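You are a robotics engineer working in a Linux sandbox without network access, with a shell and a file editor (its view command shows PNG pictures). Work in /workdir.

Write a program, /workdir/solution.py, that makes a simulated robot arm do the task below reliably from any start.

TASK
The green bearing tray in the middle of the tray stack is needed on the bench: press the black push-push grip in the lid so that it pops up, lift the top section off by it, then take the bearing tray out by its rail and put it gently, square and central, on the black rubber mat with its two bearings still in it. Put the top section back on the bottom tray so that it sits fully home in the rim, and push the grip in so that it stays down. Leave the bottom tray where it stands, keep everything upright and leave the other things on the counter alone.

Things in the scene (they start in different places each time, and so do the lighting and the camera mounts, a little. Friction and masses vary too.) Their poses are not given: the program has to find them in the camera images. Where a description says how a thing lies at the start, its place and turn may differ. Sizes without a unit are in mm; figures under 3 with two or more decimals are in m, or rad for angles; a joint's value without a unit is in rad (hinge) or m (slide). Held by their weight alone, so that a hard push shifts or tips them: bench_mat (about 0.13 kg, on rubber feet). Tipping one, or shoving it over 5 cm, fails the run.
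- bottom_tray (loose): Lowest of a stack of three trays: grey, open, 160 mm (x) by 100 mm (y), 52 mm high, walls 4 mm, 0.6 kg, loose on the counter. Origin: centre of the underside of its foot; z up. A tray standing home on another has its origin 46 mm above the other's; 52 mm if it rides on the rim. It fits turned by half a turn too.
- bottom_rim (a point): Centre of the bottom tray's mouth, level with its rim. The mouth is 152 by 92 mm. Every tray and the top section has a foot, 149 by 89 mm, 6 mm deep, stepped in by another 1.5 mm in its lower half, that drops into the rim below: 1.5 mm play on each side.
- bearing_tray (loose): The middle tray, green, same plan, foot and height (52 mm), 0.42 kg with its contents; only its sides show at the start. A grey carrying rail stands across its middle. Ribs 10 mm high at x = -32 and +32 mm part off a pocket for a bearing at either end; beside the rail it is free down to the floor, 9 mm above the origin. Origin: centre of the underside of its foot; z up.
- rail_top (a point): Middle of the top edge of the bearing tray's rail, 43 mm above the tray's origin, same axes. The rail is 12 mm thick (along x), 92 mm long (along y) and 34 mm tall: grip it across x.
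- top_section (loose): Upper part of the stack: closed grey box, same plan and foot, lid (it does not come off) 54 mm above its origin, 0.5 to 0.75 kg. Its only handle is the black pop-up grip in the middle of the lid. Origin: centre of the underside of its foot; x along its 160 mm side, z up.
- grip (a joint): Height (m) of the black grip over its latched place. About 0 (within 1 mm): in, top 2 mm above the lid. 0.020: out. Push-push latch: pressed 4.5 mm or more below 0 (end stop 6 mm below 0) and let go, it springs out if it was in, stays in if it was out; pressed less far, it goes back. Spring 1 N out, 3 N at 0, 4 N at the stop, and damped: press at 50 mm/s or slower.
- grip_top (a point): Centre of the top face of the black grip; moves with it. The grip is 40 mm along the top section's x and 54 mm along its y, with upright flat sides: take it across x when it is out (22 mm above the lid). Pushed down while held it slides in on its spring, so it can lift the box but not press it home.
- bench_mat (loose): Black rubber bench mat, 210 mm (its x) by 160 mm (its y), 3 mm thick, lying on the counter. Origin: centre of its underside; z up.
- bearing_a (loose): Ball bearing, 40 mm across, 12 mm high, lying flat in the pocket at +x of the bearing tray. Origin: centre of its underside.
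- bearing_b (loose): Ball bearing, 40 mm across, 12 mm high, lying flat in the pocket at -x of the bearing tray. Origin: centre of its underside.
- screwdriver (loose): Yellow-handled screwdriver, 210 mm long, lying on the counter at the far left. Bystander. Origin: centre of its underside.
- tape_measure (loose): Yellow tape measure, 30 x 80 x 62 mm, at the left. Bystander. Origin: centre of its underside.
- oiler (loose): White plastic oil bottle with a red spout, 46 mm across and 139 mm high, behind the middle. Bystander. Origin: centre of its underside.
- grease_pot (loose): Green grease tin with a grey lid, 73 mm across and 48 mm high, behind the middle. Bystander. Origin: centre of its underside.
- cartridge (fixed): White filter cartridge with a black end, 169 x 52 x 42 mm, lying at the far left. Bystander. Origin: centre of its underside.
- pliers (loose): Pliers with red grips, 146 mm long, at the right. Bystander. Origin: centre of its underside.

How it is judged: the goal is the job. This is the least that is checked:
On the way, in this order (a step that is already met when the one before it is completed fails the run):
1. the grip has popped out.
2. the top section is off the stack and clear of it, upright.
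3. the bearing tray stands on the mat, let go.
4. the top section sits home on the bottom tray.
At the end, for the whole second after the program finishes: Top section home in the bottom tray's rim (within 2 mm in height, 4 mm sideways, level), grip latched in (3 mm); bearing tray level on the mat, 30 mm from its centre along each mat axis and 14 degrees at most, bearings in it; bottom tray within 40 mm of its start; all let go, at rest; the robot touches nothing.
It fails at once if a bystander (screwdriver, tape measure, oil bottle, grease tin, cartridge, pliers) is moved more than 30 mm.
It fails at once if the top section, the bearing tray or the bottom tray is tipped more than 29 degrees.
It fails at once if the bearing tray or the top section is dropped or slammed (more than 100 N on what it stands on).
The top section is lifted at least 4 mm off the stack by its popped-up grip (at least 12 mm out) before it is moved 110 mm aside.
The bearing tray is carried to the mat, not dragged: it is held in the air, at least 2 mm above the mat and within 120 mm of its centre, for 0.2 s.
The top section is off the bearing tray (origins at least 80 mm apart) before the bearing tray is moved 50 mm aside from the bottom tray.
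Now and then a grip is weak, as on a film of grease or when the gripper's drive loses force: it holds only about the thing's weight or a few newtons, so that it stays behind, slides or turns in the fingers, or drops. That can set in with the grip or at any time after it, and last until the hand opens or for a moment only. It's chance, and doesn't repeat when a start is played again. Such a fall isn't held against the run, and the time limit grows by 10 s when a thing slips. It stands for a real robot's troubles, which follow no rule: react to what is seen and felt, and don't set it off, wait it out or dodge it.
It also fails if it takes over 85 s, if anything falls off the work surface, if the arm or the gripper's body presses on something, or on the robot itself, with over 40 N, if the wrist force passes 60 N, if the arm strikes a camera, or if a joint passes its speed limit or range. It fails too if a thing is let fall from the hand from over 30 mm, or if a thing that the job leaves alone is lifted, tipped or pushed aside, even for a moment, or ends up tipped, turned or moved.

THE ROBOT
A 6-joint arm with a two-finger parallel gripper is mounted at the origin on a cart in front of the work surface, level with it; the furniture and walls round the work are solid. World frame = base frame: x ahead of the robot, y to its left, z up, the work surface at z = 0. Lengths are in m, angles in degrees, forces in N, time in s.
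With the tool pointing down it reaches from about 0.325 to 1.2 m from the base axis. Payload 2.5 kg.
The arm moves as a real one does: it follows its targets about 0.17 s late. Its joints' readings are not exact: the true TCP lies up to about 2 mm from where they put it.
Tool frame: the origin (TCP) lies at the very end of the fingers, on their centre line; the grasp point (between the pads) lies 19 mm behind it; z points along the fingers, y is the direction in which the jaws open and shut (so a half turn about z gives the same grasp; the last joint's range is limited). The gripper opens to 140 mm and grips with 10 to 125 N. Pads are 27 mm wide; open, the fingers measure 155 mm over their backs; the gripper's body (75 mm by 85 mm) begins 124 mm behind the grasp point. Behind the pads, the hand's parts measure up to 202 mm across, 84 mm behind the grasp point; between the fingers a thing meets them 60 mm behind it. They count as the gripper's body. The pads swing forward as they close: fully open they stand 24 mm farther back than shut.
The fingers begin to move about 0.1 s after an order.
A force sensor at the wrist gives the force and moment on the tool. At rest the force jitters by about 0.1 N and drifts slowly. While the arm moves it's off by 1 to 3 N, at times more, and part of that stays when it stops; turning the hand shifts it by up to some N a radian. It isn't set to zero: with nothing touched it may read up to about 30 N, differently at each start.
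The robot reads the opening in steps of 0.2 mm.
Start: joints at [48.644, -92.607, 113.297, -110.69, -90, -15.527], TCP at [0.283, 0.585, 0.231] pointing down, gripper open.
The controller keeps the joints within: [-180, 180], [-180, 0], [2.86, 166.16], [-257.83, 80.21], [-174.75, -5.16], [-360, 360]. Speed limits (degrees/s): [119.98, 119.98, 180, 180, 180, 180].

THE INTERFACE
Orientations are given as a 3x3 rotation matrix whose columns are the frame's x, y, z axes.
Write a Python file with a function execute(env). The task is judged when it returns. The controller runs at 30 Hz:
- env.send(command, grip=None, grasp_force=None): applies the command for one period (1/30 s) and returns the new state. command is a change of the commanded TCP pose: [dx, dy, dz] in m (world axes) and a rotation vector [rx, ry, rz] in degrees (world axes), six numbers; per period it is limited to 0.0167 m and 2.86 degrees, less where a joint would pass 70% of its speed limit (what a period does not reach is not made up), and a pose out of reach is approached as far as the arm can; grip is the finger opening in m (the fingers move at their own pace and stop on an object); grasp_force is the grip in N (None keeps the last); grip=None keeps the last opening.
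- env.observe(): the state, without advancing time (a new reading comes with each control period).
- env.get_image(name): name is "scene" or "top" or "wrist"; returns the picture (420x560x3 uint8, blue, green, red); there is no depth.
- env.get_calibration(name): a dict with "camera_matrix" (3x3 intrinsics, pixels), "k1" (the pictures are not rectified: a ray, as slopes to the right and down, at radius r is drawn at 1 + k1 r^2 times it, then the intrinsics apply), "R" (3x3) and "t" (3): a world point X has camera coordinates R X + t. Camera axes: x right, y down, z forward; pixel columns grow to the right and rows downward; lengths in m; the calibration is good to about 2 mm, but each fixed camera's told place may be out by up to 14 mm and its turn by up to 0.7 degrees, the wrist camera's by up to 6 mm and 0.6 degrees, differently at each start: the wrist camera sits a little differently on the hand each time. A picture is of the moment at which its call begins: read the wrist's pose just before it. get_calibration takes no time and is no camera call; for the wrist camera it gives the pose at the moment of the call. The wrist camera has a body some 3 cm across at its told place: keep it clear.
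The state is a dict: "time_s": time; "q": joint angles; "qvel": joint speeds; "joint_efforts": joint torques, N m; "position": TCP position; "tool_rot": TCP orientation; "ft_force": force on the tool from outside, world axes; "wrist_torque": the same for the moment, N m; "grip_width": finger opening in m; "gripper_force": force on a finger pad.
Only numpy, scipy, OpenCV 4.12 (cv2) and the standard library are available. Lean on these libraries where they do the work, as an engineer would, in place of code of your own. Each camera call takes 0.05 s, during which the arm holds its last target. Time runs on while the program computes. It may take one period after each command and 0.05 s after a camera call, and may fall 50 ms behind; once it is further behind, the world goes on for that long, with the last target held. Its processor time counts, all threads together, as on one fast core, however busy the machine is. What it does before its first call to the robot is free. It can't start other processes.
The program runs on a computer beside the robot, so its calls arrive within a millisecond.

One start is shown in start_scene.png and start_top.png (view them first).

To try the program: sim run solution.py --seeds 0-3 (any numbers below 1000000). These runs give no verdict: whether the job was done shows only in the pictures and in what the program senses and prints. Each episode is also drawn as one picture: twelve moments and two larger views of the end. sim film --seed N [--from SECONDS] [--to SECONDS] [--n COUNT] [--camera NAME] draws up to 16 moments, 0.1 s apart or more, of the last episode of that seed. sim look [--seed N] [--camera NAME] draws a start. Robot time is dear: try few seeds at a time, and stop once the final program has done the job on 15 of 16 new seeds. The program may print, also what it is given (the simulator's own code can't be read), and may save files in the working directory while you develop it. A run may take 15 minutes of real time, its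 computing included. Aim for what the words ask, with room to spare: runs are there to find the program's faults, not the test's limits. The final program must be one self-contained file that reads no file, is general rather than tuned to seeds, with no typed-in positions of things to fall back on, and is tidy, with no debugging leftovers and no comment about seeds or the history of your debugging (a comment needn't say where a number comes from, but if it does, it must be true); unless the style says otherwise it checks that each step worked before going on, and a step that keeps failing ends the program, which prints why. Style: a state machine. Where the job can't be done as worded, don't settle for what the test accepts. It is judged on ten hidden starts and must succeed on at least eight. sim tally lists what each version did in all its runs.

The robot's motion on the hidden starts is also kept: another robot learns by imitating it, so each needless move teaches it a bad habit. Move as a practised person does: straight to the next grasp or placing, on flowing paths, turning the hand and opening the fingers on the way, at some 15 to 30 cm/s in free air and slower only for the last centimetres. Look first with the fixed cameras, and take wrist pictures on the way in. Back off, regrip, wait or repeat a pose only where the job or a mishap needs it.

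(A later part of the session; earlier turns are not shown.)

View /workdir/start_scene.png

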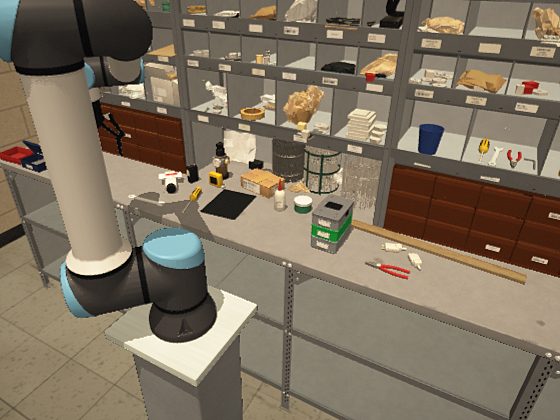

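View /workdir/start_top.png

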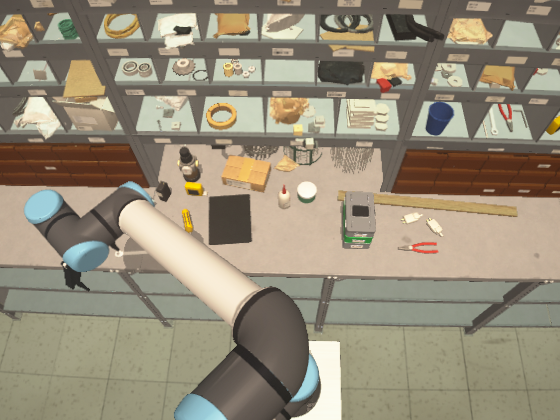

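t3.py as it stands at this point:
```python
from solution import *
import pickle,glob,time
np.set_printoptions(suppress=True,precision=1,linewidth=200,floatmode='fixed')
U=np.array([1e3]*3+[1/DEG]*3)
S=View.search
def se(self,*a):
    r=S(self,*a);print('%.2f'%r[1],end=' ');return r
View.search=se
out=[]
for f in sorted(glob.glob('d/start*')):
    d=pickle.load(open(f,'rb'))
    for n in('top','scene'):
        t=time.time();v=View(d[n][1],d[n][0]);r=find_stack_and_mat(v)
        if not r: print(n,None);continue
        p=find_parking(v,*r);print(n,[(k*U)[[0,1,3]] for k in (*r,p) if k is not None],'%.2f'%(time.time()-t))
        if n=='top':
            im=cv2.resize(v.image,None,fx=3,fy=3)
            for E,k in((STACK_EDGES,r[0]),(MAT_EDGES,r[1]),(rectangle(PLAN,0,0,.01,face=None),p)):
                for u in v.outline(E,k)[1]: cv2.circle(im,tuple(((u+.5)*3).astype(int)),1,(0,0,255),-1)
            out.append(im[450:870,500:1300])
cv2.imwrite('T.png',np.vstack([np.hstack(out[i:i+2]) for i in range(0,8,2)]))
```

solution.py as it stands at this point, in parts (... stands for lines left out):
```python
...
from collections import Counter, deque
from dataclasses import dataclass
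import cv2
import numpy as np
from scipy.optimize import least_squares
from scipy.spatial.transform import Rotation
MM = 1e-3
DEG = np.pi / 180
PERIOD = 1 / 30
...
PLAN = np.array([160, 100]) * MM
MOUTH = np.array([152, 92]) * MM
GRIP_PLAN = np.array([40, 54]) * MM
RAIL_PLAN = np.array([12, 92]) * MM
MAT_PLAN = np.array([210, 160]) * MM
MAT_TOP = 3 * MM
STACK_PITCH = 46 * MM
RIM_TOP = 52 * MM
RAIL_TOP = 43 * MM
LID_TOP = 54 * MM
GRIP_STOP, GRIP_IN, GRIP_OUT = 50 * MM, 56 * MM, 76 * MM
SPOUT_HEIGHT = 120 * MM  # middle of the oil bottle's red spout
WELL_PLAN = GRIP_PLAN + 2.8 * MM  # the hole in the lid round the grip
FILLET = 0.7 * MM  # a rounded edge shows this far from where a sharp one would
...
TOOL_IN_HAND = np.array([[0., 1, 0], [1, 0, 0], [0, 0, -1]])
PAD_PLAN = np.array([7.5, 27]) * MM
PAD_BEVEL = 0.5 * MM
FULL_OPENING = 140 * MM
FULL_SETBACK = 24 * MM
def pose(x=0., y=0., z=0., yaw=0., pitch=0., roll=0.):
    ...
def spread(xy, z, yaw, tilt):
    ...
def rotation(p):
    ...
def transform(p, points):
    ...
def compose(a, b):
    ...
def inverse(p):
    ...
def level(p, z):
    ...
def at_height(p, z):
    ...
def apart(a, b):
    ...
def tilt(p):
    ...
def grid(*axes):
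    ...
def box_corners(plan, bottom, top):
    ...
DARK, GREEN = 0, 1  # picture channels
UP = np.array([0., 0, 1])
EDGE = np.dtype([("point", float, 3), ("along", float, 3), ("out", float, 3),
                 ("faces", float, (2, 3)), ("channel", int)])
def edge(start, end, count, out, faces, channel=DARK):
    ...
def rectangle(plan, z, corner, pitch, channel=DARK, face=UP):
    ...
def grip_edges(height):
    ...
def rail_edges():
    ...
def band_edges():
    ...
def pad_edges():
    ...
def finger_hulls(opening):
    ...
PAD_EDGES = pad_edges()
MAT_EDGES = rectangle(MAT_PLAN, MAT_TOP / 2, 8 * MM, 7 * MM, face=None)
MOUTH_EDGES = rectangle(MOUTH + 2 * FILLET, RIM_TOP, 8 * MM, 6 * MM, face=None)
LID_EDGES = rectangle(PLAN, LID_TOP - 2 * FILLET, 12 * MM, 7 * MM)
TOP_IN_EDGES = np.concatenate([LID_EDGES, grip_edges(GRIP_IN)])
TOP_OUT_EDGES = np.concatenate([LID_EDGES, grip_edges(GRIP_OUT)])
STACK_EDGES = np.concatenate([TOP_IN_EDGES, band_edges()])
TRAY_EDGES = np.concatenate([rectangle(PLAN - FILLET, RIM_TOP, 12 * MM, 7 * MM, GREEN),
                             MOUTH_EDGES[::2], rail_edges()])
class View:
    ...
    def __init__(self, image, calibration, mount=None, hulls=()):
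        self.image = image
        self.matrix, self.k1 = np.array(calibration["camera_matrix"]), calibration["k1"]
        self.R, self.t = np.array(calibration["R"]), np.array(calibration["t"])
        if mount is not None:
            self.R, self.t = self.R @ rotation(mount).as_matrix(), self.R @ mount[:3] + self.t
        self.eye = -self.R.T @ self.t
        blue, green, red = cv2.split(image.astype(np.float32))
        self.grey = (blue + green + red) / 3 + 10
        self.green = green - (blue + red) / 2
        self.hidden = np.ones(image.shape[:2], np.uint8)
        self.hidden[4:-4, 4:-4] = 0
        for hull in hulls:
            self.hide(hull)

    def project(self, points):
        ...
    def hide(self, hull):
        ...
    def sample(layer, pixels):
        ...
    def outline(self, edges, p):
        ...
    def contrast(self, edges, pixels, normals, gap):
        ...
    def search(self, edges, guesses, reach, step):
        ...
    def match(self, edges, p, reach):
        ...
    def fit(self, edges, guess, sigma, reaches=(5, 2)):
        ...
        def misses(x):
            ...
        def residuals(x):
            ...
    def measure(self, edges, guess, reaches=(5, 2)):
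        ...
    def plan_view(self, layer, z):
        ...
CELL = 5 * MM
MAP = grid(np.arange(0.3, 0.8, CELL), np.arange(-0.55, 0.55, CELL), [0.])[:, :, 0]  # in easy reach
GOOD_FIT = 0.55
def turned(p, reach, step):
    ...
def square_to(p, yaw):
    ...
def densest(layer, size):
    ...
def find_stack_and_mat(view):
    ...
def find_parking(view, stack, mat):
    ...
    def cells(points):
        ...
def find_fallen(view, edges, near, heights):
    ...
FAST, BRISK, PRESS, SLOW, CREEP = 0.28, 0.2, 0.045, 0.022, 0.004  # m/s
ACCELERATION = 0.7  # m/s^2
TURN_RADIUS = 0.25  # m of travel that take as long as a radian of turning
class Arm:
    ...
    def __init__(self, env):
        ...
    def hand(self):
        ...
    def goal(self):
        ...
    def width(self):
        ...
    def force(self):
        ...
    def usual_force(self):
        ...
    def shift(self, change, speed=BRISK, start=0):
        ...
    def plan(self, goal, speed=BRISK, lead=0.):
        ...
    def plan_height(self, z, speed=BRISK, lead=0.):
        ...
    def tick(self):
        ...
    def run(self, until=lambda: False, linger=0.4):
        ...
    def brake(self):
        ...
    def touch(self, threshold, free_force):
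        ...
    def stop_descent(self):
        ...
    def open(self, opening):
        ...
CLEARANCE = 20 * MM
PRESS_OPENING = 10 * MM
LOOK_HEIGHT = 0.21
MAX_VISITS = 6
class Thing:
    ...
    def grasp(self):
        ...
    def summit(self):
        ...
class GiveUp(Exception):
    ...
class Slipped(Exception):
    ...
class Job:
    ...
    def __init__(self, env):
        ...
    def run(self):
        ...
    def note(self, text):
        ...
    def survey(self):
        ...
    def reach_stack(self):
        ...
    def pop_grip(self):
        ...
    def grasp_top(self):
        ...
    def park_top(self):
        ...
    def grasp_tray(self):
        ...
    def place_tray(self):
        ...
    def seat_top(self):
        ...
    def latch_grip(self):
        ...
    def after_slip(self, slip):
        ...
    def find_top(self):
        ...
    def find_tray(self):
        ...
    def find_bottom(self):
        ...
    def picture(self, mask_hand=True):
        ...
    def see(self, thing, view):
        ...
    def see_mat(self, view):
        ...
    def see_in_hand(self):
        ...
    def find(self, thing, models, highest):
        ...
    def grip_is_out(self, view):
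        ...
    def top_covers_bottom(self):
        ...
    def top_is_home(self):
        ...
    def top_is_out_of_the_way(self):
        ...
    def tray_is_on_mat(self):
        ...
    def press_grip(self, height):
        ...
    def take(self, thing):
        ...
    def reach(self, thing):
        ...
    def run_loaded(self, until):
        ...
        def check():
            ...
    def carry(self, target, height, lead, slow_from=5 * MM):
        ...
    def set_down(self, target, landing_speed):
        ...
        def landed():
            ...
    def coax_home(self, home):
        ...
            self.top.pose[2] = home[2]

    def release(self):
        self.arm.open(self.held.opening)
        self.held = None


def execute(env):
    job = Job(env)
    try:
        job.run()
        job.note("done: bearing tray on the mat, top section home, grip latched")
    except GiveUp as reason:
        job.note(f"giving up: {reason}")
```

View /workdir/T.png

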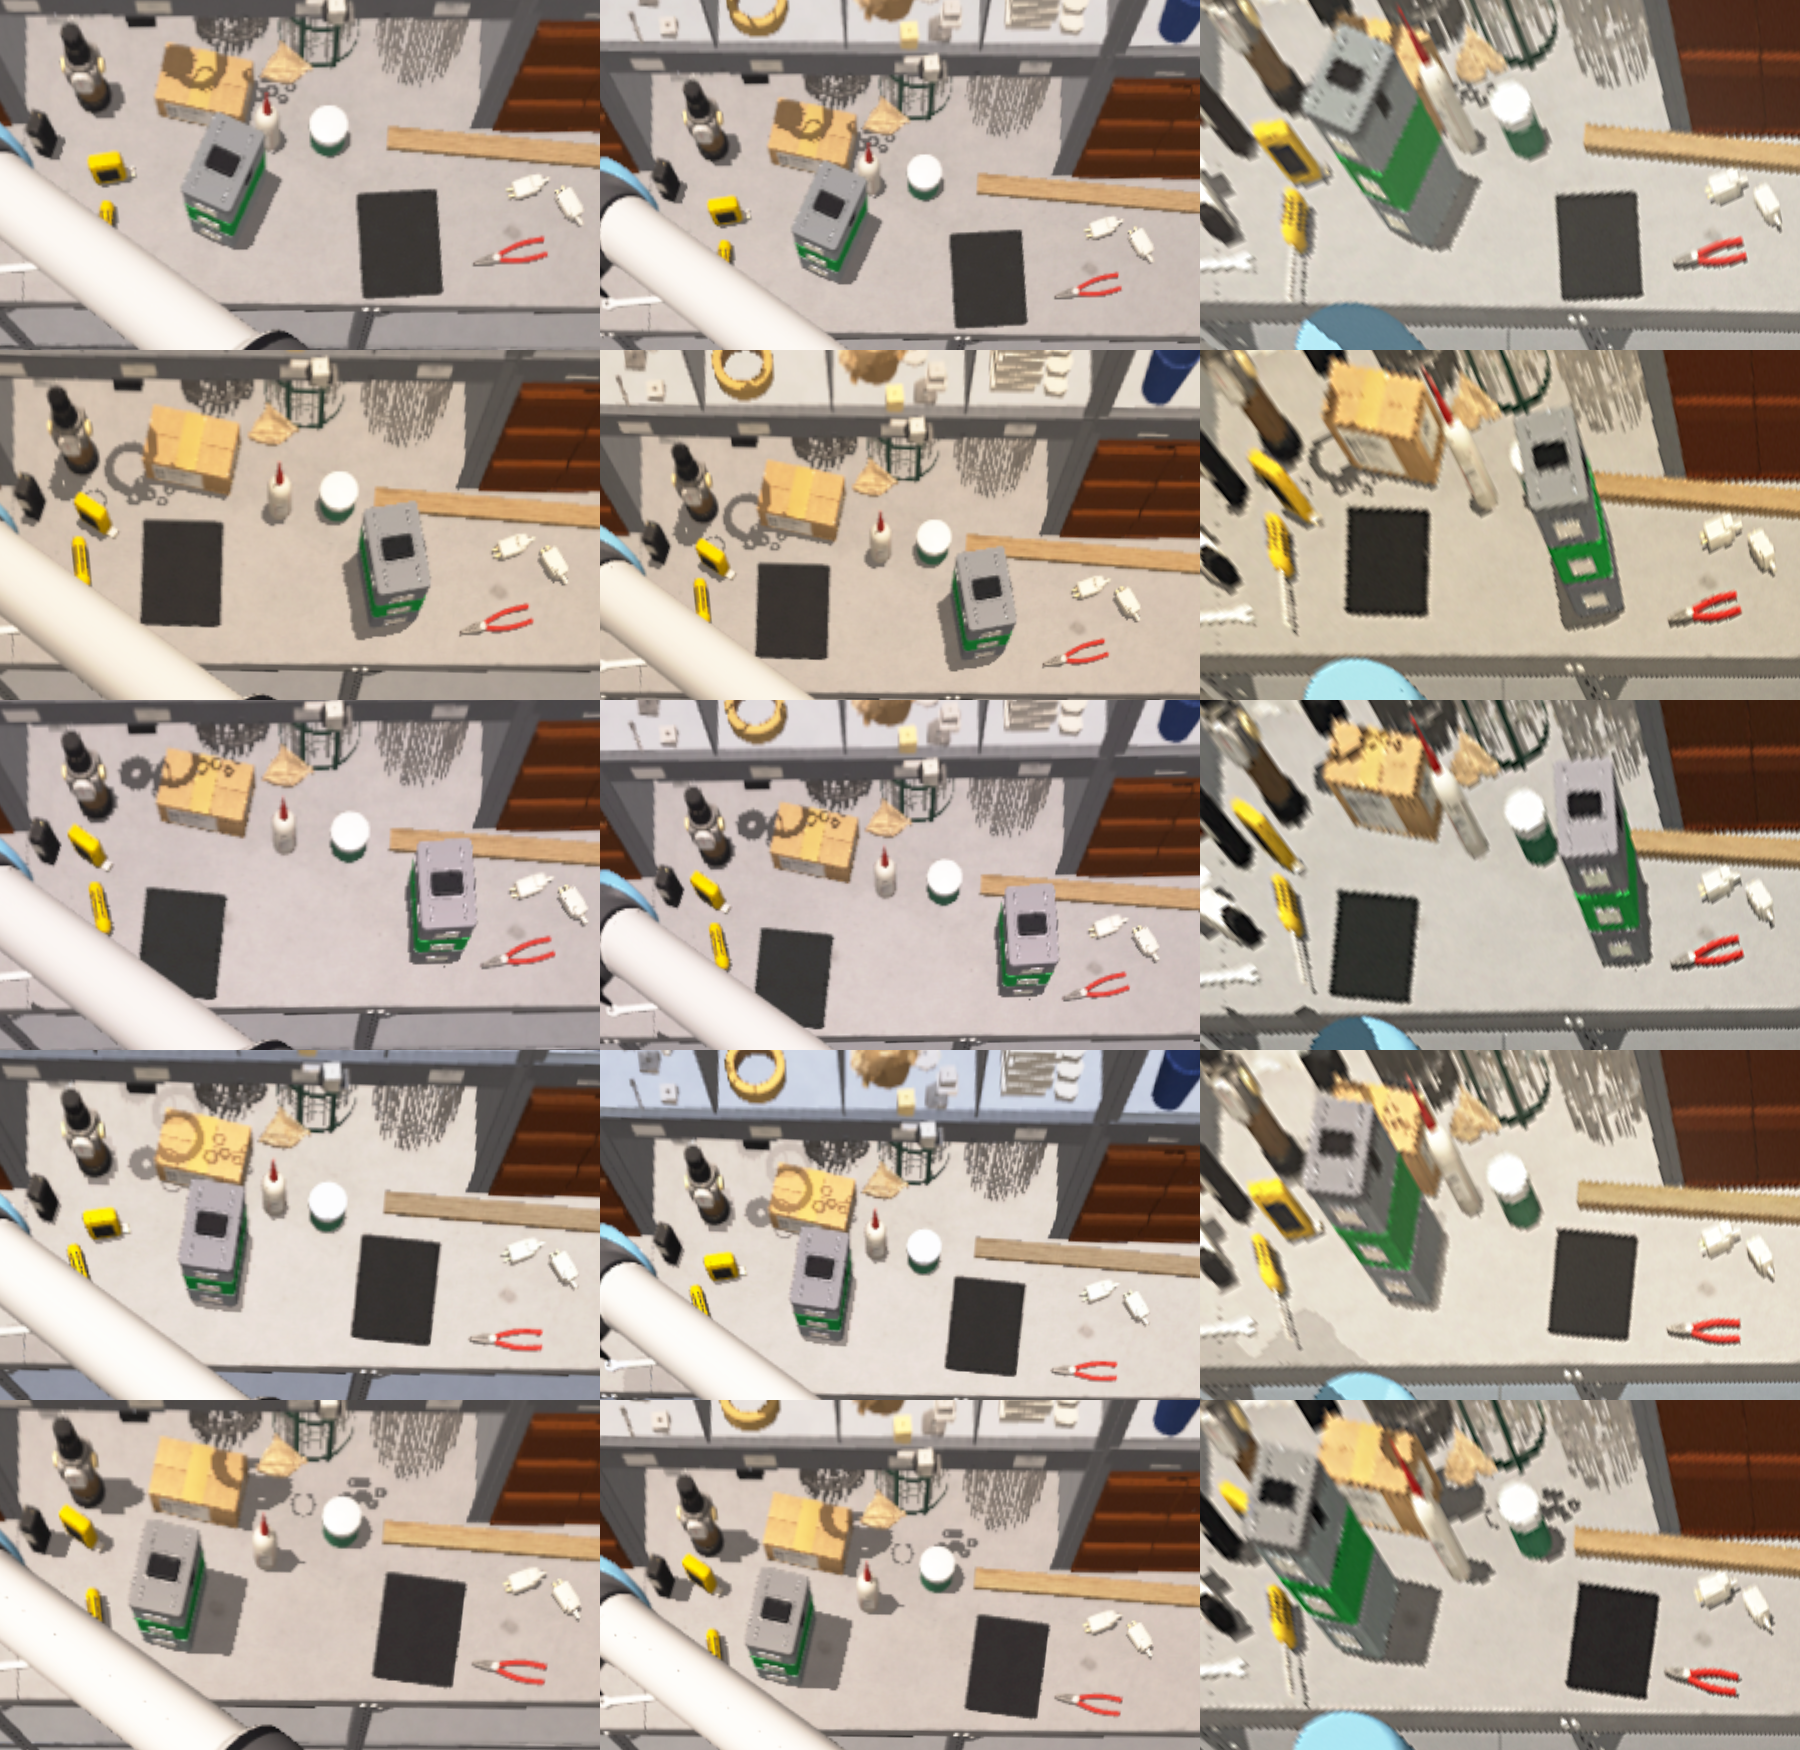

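```bash
cd /workdir; sed -i 's|self.green = green - (blue + red) / 2|self.green = green - np.maximum(blue, red)|' solution.py; python3 t3.py
```

View /workdir/T.png

```text
0.73 0.76 0.97 1.00 top [array([594.0, 143.7, -24.2]), array([ 512.1, -198.4,    3.4]), array([535.0,  10.0, -24.2])] 0.23
0.75 0.76 0.97 1.00 scene [array([593.5, 147.1, -24.8]), array([ 506.5, -198.5,    3.1]), array([525.0,  20.0, -24.8])] 0.21
0.70 0.73 1.00 1.00 top [array([ 526.4, -173.4,   10.4]), array([553.6, 236.9,  -1.6]), array([515.0, -25.0,  10.4])] 0.20
0.81 0.85 1.00 1.00 scene [array([ 545.9, -188.0,    9.8]), array([574.4, 223.7,  -2.0]), array([520.0, -25.0,   9.8])] 0.22
0.60 0.69 0.75 0.81 top [array([ 554.9, -264.9,    4.0]), array([513.4, 238.1,  -5.9]), array([ 545.0, -115.0,    4.0])] 0.20
0.72 0.76 0.97 1.00 scene [array([ 548.3, -244.9,    3.5]), array([504.8, 250.7,  -5.5]), array([515.0, -70.0,   3.5])] 0.22
0.68 0.72 0.96 1.00 top [array([567.9, 162.8,  -8.9]), array([ 519.7, -190.3,   -6.1]), array([510.0,  20.0,  -8.9])] 0.20
0.76 0.77 0.96 1.00 scene [array([572.5, 173.0,  -8.2]), array([ 529.1, -185.8,   -5.5]), array([510.0,  30.0,  -8.2])] 0.22
0.77 0.78 0.99 1.00 top [array([582.7, 249.3, -12.5]), array([ 539.8, -237.6,   -7.9]), array([540.0, 110.0, -12.5])] 0.20
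0.79 0.78 1.00 1.00 scene [array([564.1, 262.1, -12.5]), array([ 516.4, -225.7,   -8.0]), array([530.0, -35.0, -12.5])] 0.21
0.64 0.70 0.66 0.67 top [array([ 536.3, -250.0,    4.8]), array([532.3, 289.7,  -8.6]), array([ 510.0, -100.0,    4.8])] 0.22
0.72 0.78 1.00 1.00 scene [array([ 540.7, -241.2,    4.6]), array([524.0, 294.4,  -7.5]), array([510.0,  40.0,   4.6])] 0.22
0.60 0.61 0.98 1.00 top [array([556.1, 244.2,   9.8]), array([ 520.5, -242.9,   -2.6]), array([555.0,  95.0,   9.8])] 0.20
0.78 0.79 1.00 1.00 scene [array([576.2, 273.9,  10.9]), array([ 533.9, -222.0,   -2.6]), array([555.0, 120.0,  10.9])] 0.21
0.68 0.74 0.84 0.88 top [array([ 538.7, -242.7,  -14.3]), array([523.9, 214.0,   6.0]), array([530.0, -90.0, -14.3])] 0.19
0.77 0.80 0.97 1.00 scene [array([ 514.5, -245.9,  -16.1]), array([504.3, 204.7,   4.8]), array([505.0, -25.0, -16.1])] 0.21
```

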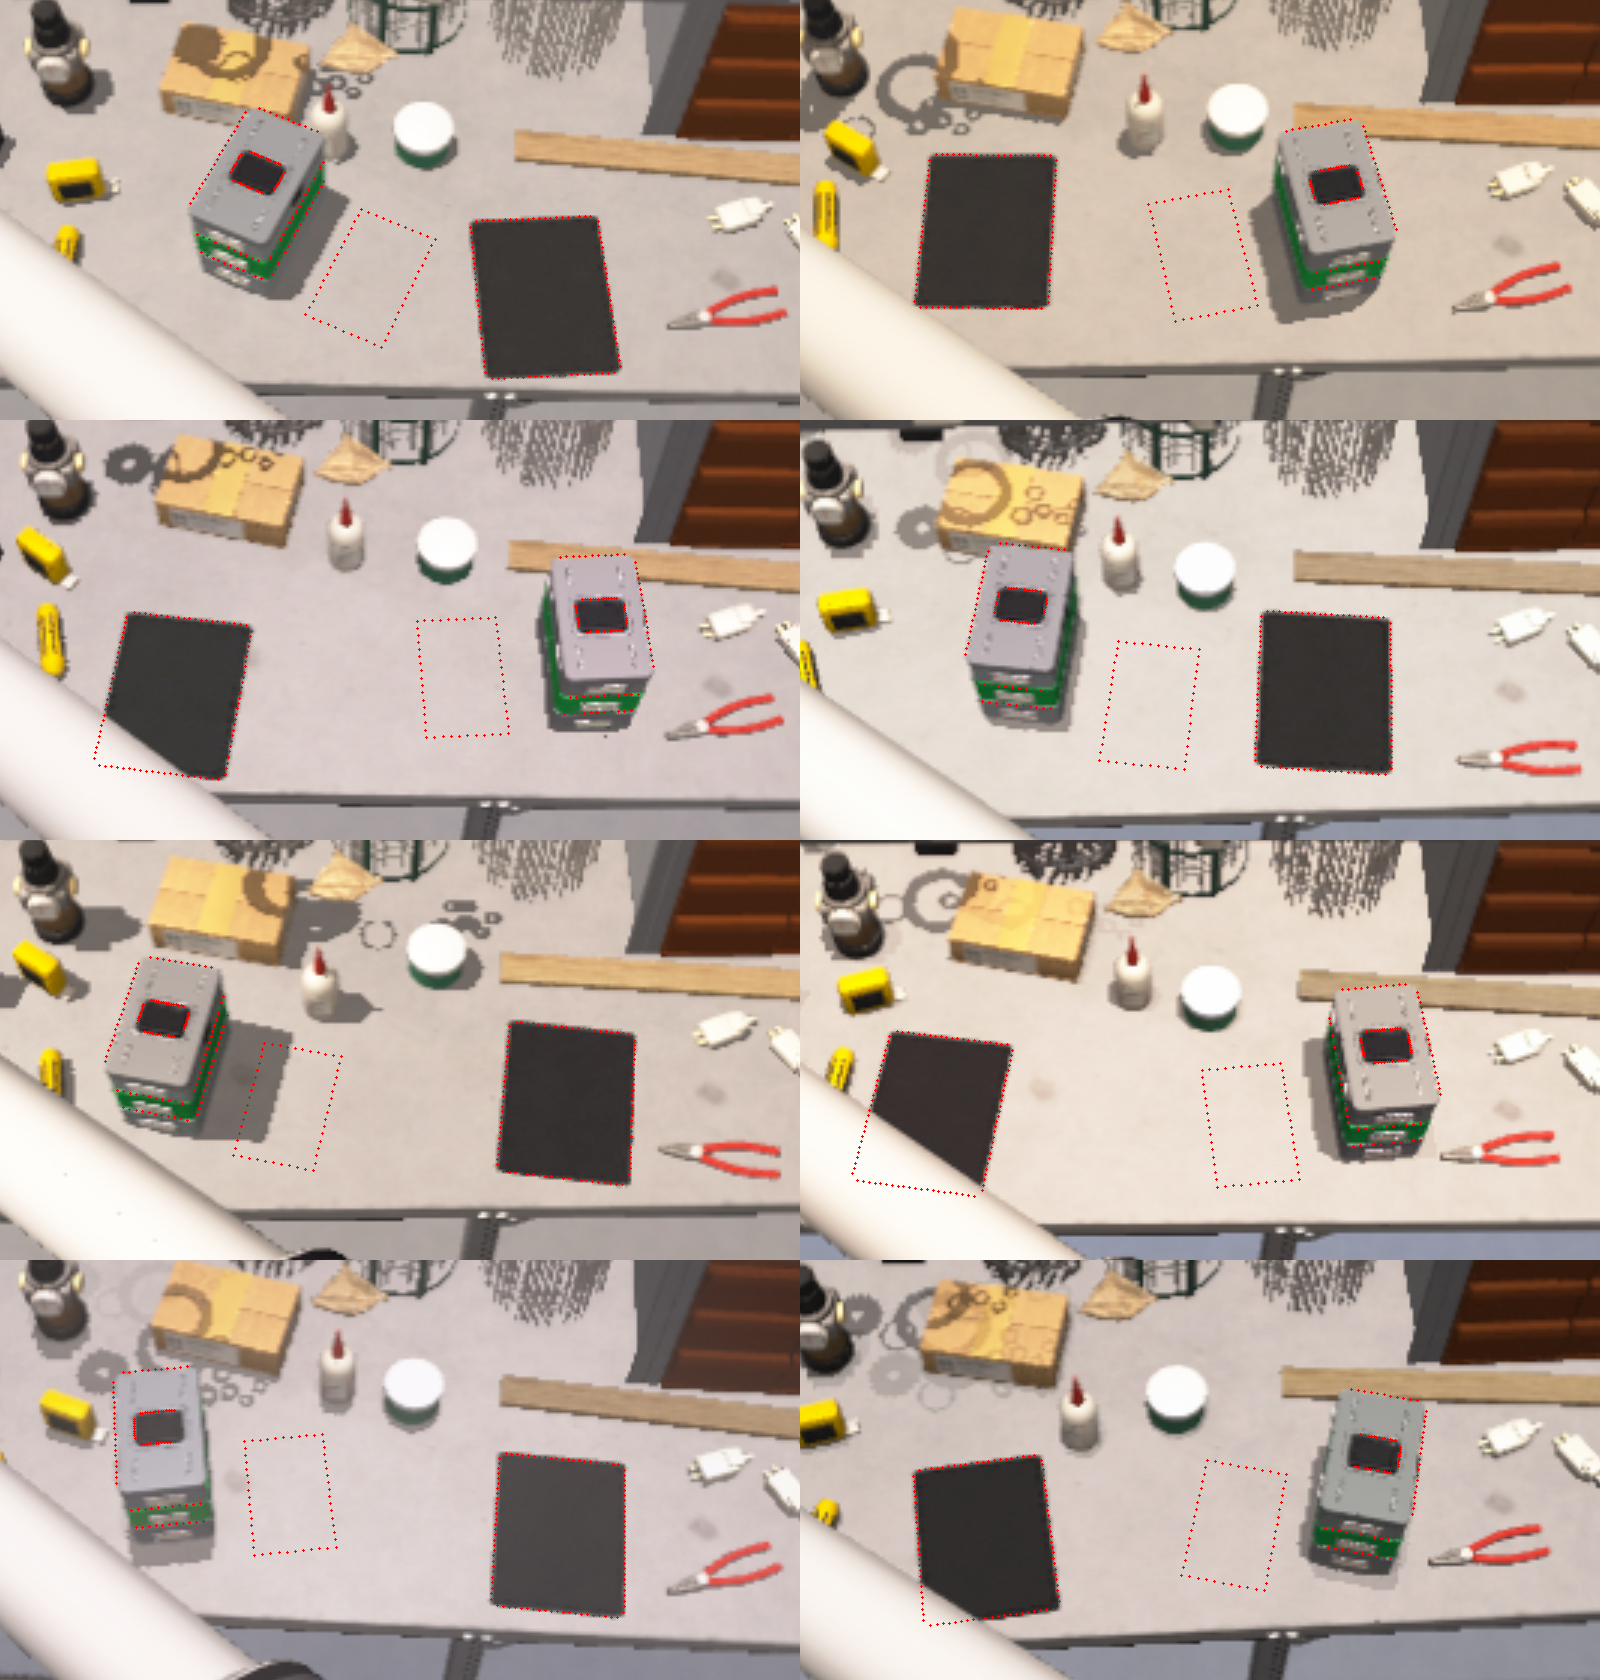

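```bash
cd /workdir; cat > wrap.py <<'E'

# ---- development wrapper
import pickle, time as _t
np.set_printoptions(suppress=True,precision=1,linewidth=200,floatmode='fixed')
U=np.array([1e3]*3+[1/DEG]*3)
class Proxy:
    def __init__(s,env): s.e=env;s.L=[];s.I=[];s.state='';s.job=None;s.mem={}
    def observe(s): return s.e.observe()
    def get_calibration(s,n): return s.e.get_calibration(n)
    def get_image(s,n):
        o=s.e.observe();c=s.e.get_calibration(n);im=s.e.get_image(n);s.I.append((s.state,o,c,im));return im
    def send(s,c,g=None,f=None):
        g,f=fault(s,g,f)
        o=s.e.send(c,g,f);s.L.append((s.state,np.array(c),o));return o
def execute(env):
    P=Proxy(env)
    for n in 'survey reach_stack pop_grip grasp_top park_top grasp_tray place_tray seat_top latch_grip find_top find_tray find_bottom'.split():
        def mk(f,n):
            def g(self):
                P.state=n;P.job=self;k=len(P.L)
                try: return f(self)
                finally:
                    pk=max([np.linalg.norm(o['ft_force']-P.I[0][1]['ft_force']) for _,_,o in P.L[k:]]+[0])
                    if VERB: print('%.1f'%env.observe()['time_s'],n,'F%.0f'%pk,*[(t.pose*U) for t in (self.top,self.tray) if t.pose is not None],(self.mat*U)[[0,1,3]])
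            g.__name__=n;return g
        setattr(Job,n,mk(getattr(Job,n),n))
    F=View.fit
    def fit(self,e,*a):
        r=F(self,e,*a)
        if VERB>1 or (VERB and r[1]<.65): print('      fit',[k for k,v in globals().items() if v is e],r[0]*U,'%.2f'%r[1])
        return r
    View.fit=fit
    G=Job.grip_is_out
    def gio(self,v):
        print('      grip in/out',['%.2f'%v.search(grip_edges(h),[self.top.pose],2*MM,MM/2)[1] for h in (GRIP_IN,GRIP_OUT)]);return G(self,v)
    Job.grip_is_out=gio
    try: _execute(P)
    finally:
        name='d/run_%d.pkl'%(abs(P.I[0][2]['t'][0])*1e6);print(name);pickle.dump((P.L,P.I),open(name,'wb'))
E
cat > mk.sh <<'E'
# usage: mk.sh verbosity [faultfile]
sed 's/^def execute/def _execute/' solution.py > dev.py; cat wrap.py >> dev.py; echo "VERB=$1" >> dev.py
if [ -n "$2" ]; then cat $2 >> dev.py; else echo "def fault(s,g,f): return g,f" >> dev.py; fi
E
sh mk.sh 2; time sim run dev.py --seeds 0-2
```

```text
seed 0: ran (21.79 s, 1.02 s of it while the program computed)
  peaks (forces smoothed over 0.04 s; joint_speed as a share of its limit): {'wrist_N': 11.37, 'joint_speed': 0.32}
  printed:
          fit ['STACK_EDGES'] [594.0 143.7  92.0 -24.3  -0.0   0.0] 0.91
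          fit ['MAT_EDGES'] [ 512.1 -198.4    0.0    3.4   -0.0   -0.0] 1.00
          fit ['PAD_EDGES'] [283.1 580.9 231.5 -25.6   0.4  -0.0] 0.98
    0.3 survey F0 [594.0 143.7  92.0 -24.3  -0.0   0.0] [ 512.1 -198.4    3.4]
          fit ['TOP_IN_EDGES'] [584.8 149.2  90.8 -23.9  -0.0   0.0] 0.83
          fit ['TOP_IN_EDGES'] [584.6 149.1  90.8 -23.7   0.0   0.0] 0.95
    2.5 reach_stack F3 [584.6 149.1  90.8 -23.7   0.0   0.0] [ 502.7 -193.0    3.4]
          grip in/out ['0.49', '0.94']
    4.7 pop_grip F13 [584.6 149.1  91.1 -23.7   0.0   0.0] [584.6 149.1  45.1 -23.7   0.0   0.0] [ 502.7 -193.0    3.4]
    5.0 grasp_top F0 [584.6 149.1  91.1 -23.7   0.0   0.0] [584.6 149.1  45.1 -23.7   0.0   0.0] [ 502.7 -193.0    3.4]
          fit ['TOP_OUT_EDGES'] [531.3  28.5 112.2 -23.7   0.0   1.1] 0.63
          fit ['TOP_OUT_EDGES'] [531.1  28.4 112.7 -24.1  -0.0   0.0] 0.61
          fit ['TOP_OUT_EDGES'] [531.2  28.3 112.7 -24.1  -0.3  -0.1] 0.63
          fit ['TOP_OUT_EDGES'] [531.1  28.4 112.6 -24.1  -0.0   0.0] 0.61
    7.3 park_top F10 [525.5  15.4  -0.6 -23.8   0.1  -0.0] [584.6 149.1  45.1 -23.7   0.0   0.0] [ 502.7 -193.0    3.4]
          fit ['TRAY_EDGES'] [584.6 149.1  45.1 -23.7   0.0   0.0] 0.00
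          fit ['TRAY_EDGES'] [584.6 149.1  45.1 -23.7   0.0   0.0] 0.00
    8.4 s: the bearing tray is not where it was
    8.5 grasp_tray F14 [525.5  15.4  -0.6 -23.8   0.1  -0.0] [584.6 149.1  45.1 -23.7   0.0   0.0] [ 502.7 -193.0    3.4]
          fit ['TRAY_EDGES'] [624.5 242.2  45.2 -22.8  -0.2   0.8] 0.99
          fit ['TRAY_EDGES'] [624.2 241.6  45.3 -22.9  -0.0   0.0] 1.00
          fit ['MAT_EDGES'] [ 490.7 -193.0   -0.9    5.4    0.0    0.0] 0.00
    10.1 find_tray F10 [525.5  15.4  -0.6 -23.8   0.1  -0.0] [624.2 241.6  45.3 -22.9  -0.0   0.0] [ 502.7 -193.0    3.4]
          fit ['TRAY_EDGES'] [624.1 241.4  45.2 -22.9   0.5   0.0] 0.95
          fit ['TRAY_EDGES'] [624.3 241.3  45.2 -22.8   0.0  -0.0] 0.95
    11.8 grasp_tray F4 [525.5  15.4  -0.6 -23.8   0.1  -0.0] [624.3 241.3  45.3 -22.8   0.0  -0.0] [ 502.7 -193.0    3.4]
          fit ['TRAY_EDGES'] [ 507.2 -178.7   92.3    2.5   -0.2    0.0] 0.85
          fit ['TRAY_EDGES'] [ 507.1 -178.7   92.3    2.5   -0.0    0.0] 0.85
          fit ['MAT_EDGES'] [ 507.8 -192.6   -0.8    4.1   -0.0    0.0] 1.00
          fit ['MAT_EDGES'] [ 506.9 -192.8   -0.6    4.0   -0.0    0.0] 0.92
          fit ['TRAY_EDGES'] [ 507.9 -192.6    2.7    4.0    0.0    0.0] 0.00
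          fit ['TRAY_EDGES'] [ 507.9 -192.6    2.7    4.0    0.0    0.0] 0.00
    15.8 s: the bearing tray is not seen square on the mat
    15.8 place_tray F11 [525.5  15.4  -0.6 -23.8   0.1  -0.0] [ 507.9 -192.6    2.7    4.0    0.0    0.0] [ 506.9 -192.8    4.0]
          fit ['TRAY_EDGES'] [ 509.1 -193.1    3.7    4.2   -0.6   -0.4] 0.82
          fit ['TRAY_EDGES'] [ 508.7 -192.8    3.9    4.1   -0.0   -0.0] 0.82
          fit ['MAT_EDGES'] [ 508.1 -192.9   -0.1    4.1   -0.0   -0.0] 0.98
    17.5 find_tray F3 [525.5  15.4  -0.6 -23.8   0.1  -0.0] [ 508.7 -192.8    3.9    4.1   -0.0   -0.0] [ 508.1 -192.9    4.1]
          fit ['TOP_OUT_EDGES'] [525.5  15.4  -0.6 -23.8   0.1  -0.0] 0.00
          fit ['TOP_OUT_EDGES'] [525.5  15.4  -0.6 -23.8   0.0   0.0] 0.00
    18.6 s: the top section is not where it was
    18.7 grasp_top F3 [525.5  15.4  -0.6 -23.8   0.1  -0.0] [ 508.7 -192.8    3.9    4.1   -0.0   -0.0] [ 508.1 -192.9    4.1]
          fit ['TOP_OUT_EDGES'] [508.9 -69.6  53.2   6.9  -4.5 -17.5] 0.42
          fit ['TOP_IN_EDGES'] [509.0 -74.4  32.3   9.0  -7.9  -3.9] 0.43
    20.5 find_top F2 [525.5  15.4  -0.6 -23.8   0.1  -0.0] [ 508.7 -192.8    3.9    4.1   -0.0   -0.0] [ 508.1 -192.9    4.1]
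    20.1 s: giving up: the top section is not found standing upright
    d/run_28810.pkl
seed 1: ran (53.11 s, 3.17 s of it while the program computed)
  peaks (forces smoothed over 0.04 s; joint_speed as a share of its limit): {'wrist_N': 16.5, 'joint_speed': 0.35}
  printed:
          fit ['STACK_EDGES'] [ 526.4 -173.4   92.0   10.5   -0.0   -0.0] 0.88
          fit ['MAT_EDGES'] [553.6 236.8  -0.0  -1.7  -0.0  -0.0] 1.00
          fit ['PAD_EDGES'] [278.7 584.1 230.6 -25.6   0.1   0.2] 0.94
    0.3 survey F0 [ 526.4 -173.4   92.0   10.5   -0.0   -0.0] [553.6 236.8  -1.7]
          fit ['TOP_IN_EDGES'] [ 543.5 -191.5   92.4    9.3    0.0   -0.0] 0.83
          fit ['TOP_IN_EDGES'] [ 541.3 -192.1   91.2    9.8   -0.0    0.0] 0.65
    3.7 reach_stack F3 [ 541.3 -192.1   91.2    9.8    0.0    0.0] [568.5 218.1  -1.7]
          grip in/out ['0.49', '0.93']
    5.7 pop_grip F13 [ 541.3 -192.1   91.1    9.8    0.0    0.0] [ 541.3 -192.1   45.1    9.8    0.0    0.0] [568.5 218.1  -1.7]
    6.0 grasp_top F1 [ 541.3 -192.1   91.1    9.8    0.0    0.0] [ 541.3 -192.1   45.1    9.8    0.0    0.0] [568.5 218.1  -1.7]
          fit ['TOP_OUT_EDGES'] [528.8 -55.4 110.5   8.5   2.2   4.3] 0.73
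    7.0 s: the top section has slid 3 mm
    8.2 park_top F8 [529.5 -43.5   1.3   9.8   0.1   0.0] [ 541.3 -192.1   45.1    9.8    0.0    0.0] [568.5 218.1  -1.7]
          fit ['TRAY_EDGES'] [ 541.3 -192.1   45.1    9.8    0.0    0.0] 0.00
          fit ['TRAY_EDGES'] [ 541.3 -192.1   45.1    9.8    0.0    0.0] 0.00
    9.3 s: the bearing tray is not where it was
    9.4 grasp_tray F11 [529.5 -43.5   1.3   9.8   0.1   0.0] [ 541.3 -192.1   45.1    9.8    0.0    0.0] [568.5 218.1  -1.7]
          fit ['TRAY_EDGES'] [ 549.7 -296.2   45.4   12.2    0.1   -0.6] 0.94
          fit ['TRAY_EDGES'] [ 549.7 -295.7   45.7   12.1   -0.0   -0.0] 0.96
          fit ['MAT_EDGES'] [548.5 198.1  -0.9  -3.7   0.0   0.0] 0.00
    11.0 find_tray F9 [529.5 -43.5   1.3   9.8   0.1   0.0] [ 549.7 -295.7   45.7   12.1   -0.0   -0.0] [568.5 218.1  -1.7]
          fit ['TRAY_EDGES'] [ 549.2 -295.7   45.3   12.1   -0.3   -0.3] 0.85
          fit ['TRAY_EDGES'] [ 549.0 -295.6   45.3   12.1   -0.0   -0.0] 0.85
    12.7 grasp_tray F9 [529.5 -43.5   1.3   9.8   0.1   0.0] [ 549.0 -295.6   45.7   12.1   -0.0   -0.0] [568.5 218.1  -1.7]
          fit ['TRAY_EDGES'] [568.4 203.5  93.9  -1.3  -0.3  -0.1] 0.90
          fit ['TRAY_EDGES'] [568.3 203.6  93.9  -1.3  -0.0  -0.0] 0.90
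          fit ['MAT_EDGES'] [567.5 218.9  -0.3  -1.5  -0.0   0.0] 0.98
          fit ['MAT_EDGES'] [567.6 219.2   0.5  -1.5  -0.0   0.0] 0.98
          fit ['TRAY_EDGES'] [567.6 218.9   3.0  -1.5   0.0  -0.0] 0.00
          fit ['TRAY_EDGES'] [567.6 218.9   3.0  -1.5   0.0   0.0] 0.00
    16.8 s: the bearing tray is not seen square on the mat
    16.9 place_tray F20 [529.5 -43.5   1.3   9.8   0.1   0.0] [567.6 218.9   3.0  -1.5   0.0  -0.0] [567.6 219.2  -1.5]
          fit ['TRAY_EDGES'] [568.1 218.2   3.1  -1.3  -0.1  -0.3] 0.91
          fit ['TRAY_EDGES'] [568.0 218.4   3.2  -1.4  -0.0  -0.0] 0.91
          fit ['MAT_EDGES'] [567.8 218.9   0.2  -1.5   0.0  -0.0] 0.99
    18.6 find_tray F2 [529.5 -43.5   1.3   9.8   0.1   0.0] [568.0 218.4   3.2  -1.4  -0.0  -0.0] [567.8 218.9  -1.5]
          fit ['TOP_OUT_EDGES'] [529.5 -43.5   1.3   9.8   0.1   0.0] 0.00
          fit ['TOP_OUT_EDGES'] [529.5 -43.5   1.3   9.8   0.0   0.0] 0.00
    19.9 s: the top section is not where it was
    19.9 grasp_top F3 [529.5 -43.5   1.3   9.8   0.1   0.0] [568.0 218.4   3.2  -1.4  -0.0  -0.0] [567.8 218.9  -1.5]
          fit ['TOP_OUT_EDGES'] [ 536.3 -186.5   -1.5   13.5   -0.9    5.6] 0.71
          fit ['TOP_IN_EDGES'] [ 544.2 -143.0   83.5   24.0  -16.6   -0.8] 0.51
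          grip in/out ['0.72', '0.95']
    21.8 find_top F3 [ 536.3 -186.5   -1.5   13.5   -0.9    5.6] [568.0 218.4   3.2  -1.4  -0.0  -0.0] [567.8 218.9  -1.5]
          fit ['TOP_OUT_EDGES'] [ 536.3 -193.8    0.0   12.7    0.0   -0.9] 0.53
          fit ['TOP_OUT_EDGES'] [ 536.5 -194.4   -0.1   12.8   -0.0   -0.0] 0.66
    23.5 grasp_top F3 [ 536.5 -194.4   -1.5   12.8   -0.0   -0.0] [568.0 218.4   3.2  -1.4  -0.0  -0.0] [567.8 218.9  -1.5]
          fit ['TOP_OUT_EDGES'] [ 535.2 -193.3    6.0   12.8    0.9    0.4] 0.76
          fit ['TOP_OUT_EDGES'] [ 535.7 -193.5    5.9   12.9    0.0    0.0] 0.76
    25.5 seat_top F8 [ 541.2 -192.2   40.6    9.8    0.0    0.0] [568.0 218.4   3.2  -1.4  -0.0  -0.0] [567.8 218.9  -1.5]
    25.5 s: the top section was not felt to land
          fit ['TOP_OUT_EDGES'] [ 528.6 -196.4   21.8   10.2    6.3   -9.1] 0.61
          fit ['TOP_IN_EDGES'] [ 528.3 -192.7   17.6    9.1    9.9   -1.8] 0.73
          grip in/out ['0.94', '0.47']
    27.3 find_top F3 [ 528.3 -192.7   17.6    9.1    9.9   -1.8] [568.0 218.4   3.2  -1.4  -0.0  -0.0] [567.8 218.9  -1.5]
    30.6 s: the grip's end stop was not felt
    30.6 pop_grip F5 [ 528.3 -192.7   17.6    9.1    9.9   -1.8] [568.0 218.4   3.2  -1.4  -0.0  -0.0] [567.8 218.9  -1.5]
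          fit ['TOP_OUT_EDGES'] [ 542.4 -189.7   16.2   10.6   -5.6   -4.4] 0.58
          fit ['TOP_IN_EDGES'] [ 523.5 -190.5   32.0    7.7   13.2   -5.6] 0.85
          grip in/out ['0.92', '0.58']
    32.6 find_top F5 [ 523.5 -190.5   32.0    7.7   13.2   -5.6] [568.0 218.4   3.2  -1.4  -0.0  -0.0] [567.8 218.9  -1.5]
    35.9 s: the grip's end stop was not felt
    35.9 pop_grip F3 [ 523.5 -190.5   32.0    7.7   13.2   -5.6] [568.0 218.4   3.2  -1.4  -0.0  -0.0] [567.8 218.9  -1.5]
          fit ['TOP_OUT_EDGES'] [ 543.3 -193.6   18.5   14.5   -5.2   -8.6] 0.54
          fit ['TOP_IN_EDGES'] [ 550.5 -187.5   39.4   13.0  -17.6   -6.8] 0.65
          grip in/out ['0.94', '0.38']
    37.9 find_top F3 [ 550.5 -187.5   39.4   13.0  -17.6   -6.8] [568.0 218.4   3.2  -1.4  -0.0  -0.0] [567.8 218.9  -1.5]
    41.1 s: the grip's end stop was not felt
    41.1 pop_grip F3 [ 550.5 -187.5   39.4   13.0  -17.6   -6.8] [568.0 218.4   3.2  -1.4  -0.0  -0.0] [567.8 218.9  -1.5]
          fit ['TOP_OUT_EDGES'] [ 531.2 -195.9   20.1   10.6    5.3   -8.6] 0.65
          fit ['TOP_IN_EDGES'] [ 531.9 -190.1   13.0   11.5    3.3    4.5] 0.59
          grip in/out ['0.85', '0.88']
    43.2 find_top F3 [ 531.2 -195.9   20.1   10.6    5.3   -8.6] [568.0 218.4   3.2  -1.4  -0.0  -0.0] [567.8 218.9  -1.5]
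          fit ['TOP_OUT_EDGES'] [ 528.3 -195.5   22.9    9.8    7.1   -8.7] 0.63
    45.2 s: no firm hold on the top section
    45.6 grasp_top F3 [ 528.3 -195.5   22.9    9.8    7.1   -8.7] [568.0 218.4   3.2  -1.4  -0.0  -0.0] [567.8 218.9  -1.5]
          fit ['TOP_OUT_EDGES'] [ 527.9 -196.5   22.0   10.2    6.3   -9.0] 0.61
          fit ['TOP_IN_EDGES'] [ 533.0 -194.8    4.7   10.4    6.2    1.4] 0.77
          grip in/out ['0.65', '0.10']
    47.5 find_top F4 [ 533.0 -194.8    4.7   10.4    6.2    1.4] [568.0 218.4   3.2  -1.4  -0.0  -0.0] [567.8 218.9  -1.5]
          grip in/out ['0.57', '0.32']
          grip in/out ['0.57', '0.32']
          grip in/out ['0.57', '0.32']
          grip in/out ['0.57', '0.32']
    51.7 s: the grip has not popped out
    51.8 pop_grip F12 [ 533.0 -194.8    0.5   10.4    6.2    1.4] [568.0 218.4   3.2  -1.4  -0.0  -0.0] [567.8 218.9  -1.5]
    51.7 s: giving up: find_top keeps failing
    d/run_45415.pkl
seed 2: ran (22.72 s, 1.05 s of it while the program computed)
  peaks (forces smoothed over 0.04 s; joint_speed as a share of its limit): {'wrist_N': 12.44, 'joint_speed': 0.25}
  printed:
          fit ['STACK_EDGES'] [582.7 249.3  92.0 -12.4  -0.0   0.0] 0.97
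          fit ['MAT_EDGES'] [ 539.8 -237.6    0.0   -7.9   -0.0   -0.0] 1.00
          fit ['PAD_EDGES'] [282.7 580.1 229.0 -26.1  -0.2   0.2] 0.98
    0.3 survey F0 [582.7 249.3  92.0 -12.4  -0.0   0.0] [ 539.8 -237.6   -7.9]
          fit ['TOP_IN_EDGES'] [565.8 243.6  91.0 -12.1  -0.0   0.0] 0.91
          fit ['TOP_IN_EDGES'] [565.1 243.7  91.0 -11.9   0.0  -0.0] 0.70
    2.3 reach_stack F3 [565.1 243.7  91.0 -11.9   0.0   0.0] [ 522.3 -243.2   -7.9]
          grip in/out ['0.50', '0.99']
    4.5 pop_grip F14 [565.1 243.7  91.0 -11.9   0.0   0.0] [565.1 243.7  45.0 -11.9   0.0   0.0] [ 522.3 -243.2   -7.9]
    4.7 grasp_top F2 [565.1 243.7  91.0 -11.9   0.0   0.0] [565.1 243.7  45.0 -11.9   0.0   0.0] [ 522.3 -243.2   -7.9]
          fit ['TOP_OUT_EDGES'] [520.8 116.4 109.5 -11.7   0.0  -0.6] 0.64
          fit ['TOP_OUT_EDGES'] [520.9 117.0 109.5 -12.0  -0.0  -0.0] 0.67
          fit ['TOP_OUT_EDGES'] [520.9 116.4 109.6 -11.7  -0.1  -0.6] 0.64
          fit ['TOP_OUT_EDGES'] [520.9 117.0 109.5 -12.0  -0.0  -0.0] 0.67
    5.8 s: the top section has slid 4 mm
    7.2 park_top F8 [517.4 104.4  -4.4 -11.9   0.1  -0.0] [565.1 243.7  45.0 -11.9   0.0   0.0] [ 522.3 -243.2   -7.9]
          fit ['TRAY_EDGES'] [565.1 243.7  45.0 -11.9   0.0   0.0] 0.00
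          fit ['TRAY_EDGES'] [565.1 243.7  45.0 -11.9   0.0   0.0] 0.00
    8.4 s: the bearing tray is not where it was
    8.4 grasp_tray F11 [517.4 104.4  -4.4 -11.9   0.1  -0.0] [565.1 243.7  45.0 -11.9   0.0   0.0] [ 522.3 -243.2   -7.9]
          fit ['TRAY_EDGES'] [595.1 341.3  44.9 -12.1  -0.9   0.6] 0.99
          fit ['TRAY_EDGES'] [594.5 340.9  45.1 -12.0  -0.0   0.0] 1.00
          fit ['MAT_EDGES'] [ 502.3 -263.2   -1.0   -9.9    0.0    0.0] 0.00
    10.1 find_tray F8 [517.4 104.4  -4.4 -11.9   0.1  -0.0] [594.5 340.9  45.1 -12.0  -0.0   0.0] [ 522.3 -243.2   -7.9]
          fit ['TRAY_EDGES'] [595.4 341.6  44.2 -12.1  -1.1  -0.0] 1.00
          fit ['TRAY_EDGES'] [594.9 341.7  44.4 -12.1  -0.0  -0.0] 1.00
    11.8 grasp_tray F4 [517.4 104.4  -4.4 -11.9   0.1  -0.0] [594.9 341.7  45.1 -12.1  -0.0  -0.0] [ 522.3 -243.2   -7.9]
          fit ['TRAY_EDGES'] [ 524.6 -229.4   88.4   -7.9   -0.5    0.2] 1.00
          fit ['TRAY_EDGES'] [ 524.4 -229.5   88.5   -8.0   -0.0    0.0] 1.00
          fit ['MAT_EDGES'] [ 525.8 -239.1   -0.7   -7.5   -0.0    0.0] 1.00
          fit ['MAT_EDGES'] [ 524.6 -238.2   -0.9   -7.5   -0.0    0.0] 0.90
          fit ['TRAY_EDGES'] [ 525.9 -239.1    2.6   -7.5    0.0    0.0] 0.00
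          fit ['TRAY_EDGES'] [ 525.9 -239.1    2.6   -7.5    0.0    0.0] 0.00
    16.1 s: the bearing tray is not seen square on the mat
    16.2 place_tray F13 [517.4 104.4  -4.4 -11.9   0.1  -0.0] [ 525.9 -239.1    2.6   -7.5    0.0    0.0] [ 524.6 -238.2   -7.5]
          fit ['TRAY_EDGES'] [ 527.1 -240.4    3.1   -7.4   -0.5   -1.1] 1.00
          fit ['TRAY_EDGES'] [ 526.8 -239.4    3.5   -7.4   -0.0   -0.0] 1.00
          fit ['MAT_EDGES'] [ 526.3 -239.0   -0.1   -7.5   -0.0   -0.0] 0.99
    17.9 find_tray F2 [517.4 104.4  -4.4 -11.9   0.1  -0.0] [ 526.8 -239.4    3.5   -7.4   -0.0   -0.0] [ 526.3 -239.0   -7.5]
          fit ['TOP_OUT_EDGES'] [517.4 104.4  -4.4 -11.9   0.1  -0.0] 0.00
          fit ['TOP_OUT_EDGES'] [517.4 104.4  -4.4 -11.9   0.0   0.0] 0.00
    19.5 s: the top section is not where it was
    19.5 grasp_top F2 [517.4 104.4  -4.4 -11.9   0.1  -0.0] [ 526.8 -239.4    3.5   -7.4   -0.0   -0.0] [ 526.3 -239.0   -7.5]
          fit ['TOP_OUT_EDGES'] [605.1 115.9  80.2  13.9  17.8  24.7] 0.25
          fit ['TOP_IN_EDGES'] [553.1  21.1  94.3 -31.0  13.3  20.3] 0.33
    21.4 find_top F2 [517.4 104.4  -4.4 -11.9   0.1  -0.0] [ 526.8 -239.4    3.5   -7.4   -0.0   -0.0] [ 526.3 -239.0   -7.5]
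    21.0 s: giving up: the top section is not found standing upright
    d/run_36379.pkl
seed 0 drawn, picture: /workdir/pics/film_12_0.png
seed 1 drawn, picture: /workdir/pics/film_12_1.png
seed 2 drawn, picture: /workdir/pics/film_12_2.png
3 run

real	1m5.613s
user	0m0.032s
sys	0m0.007s
```

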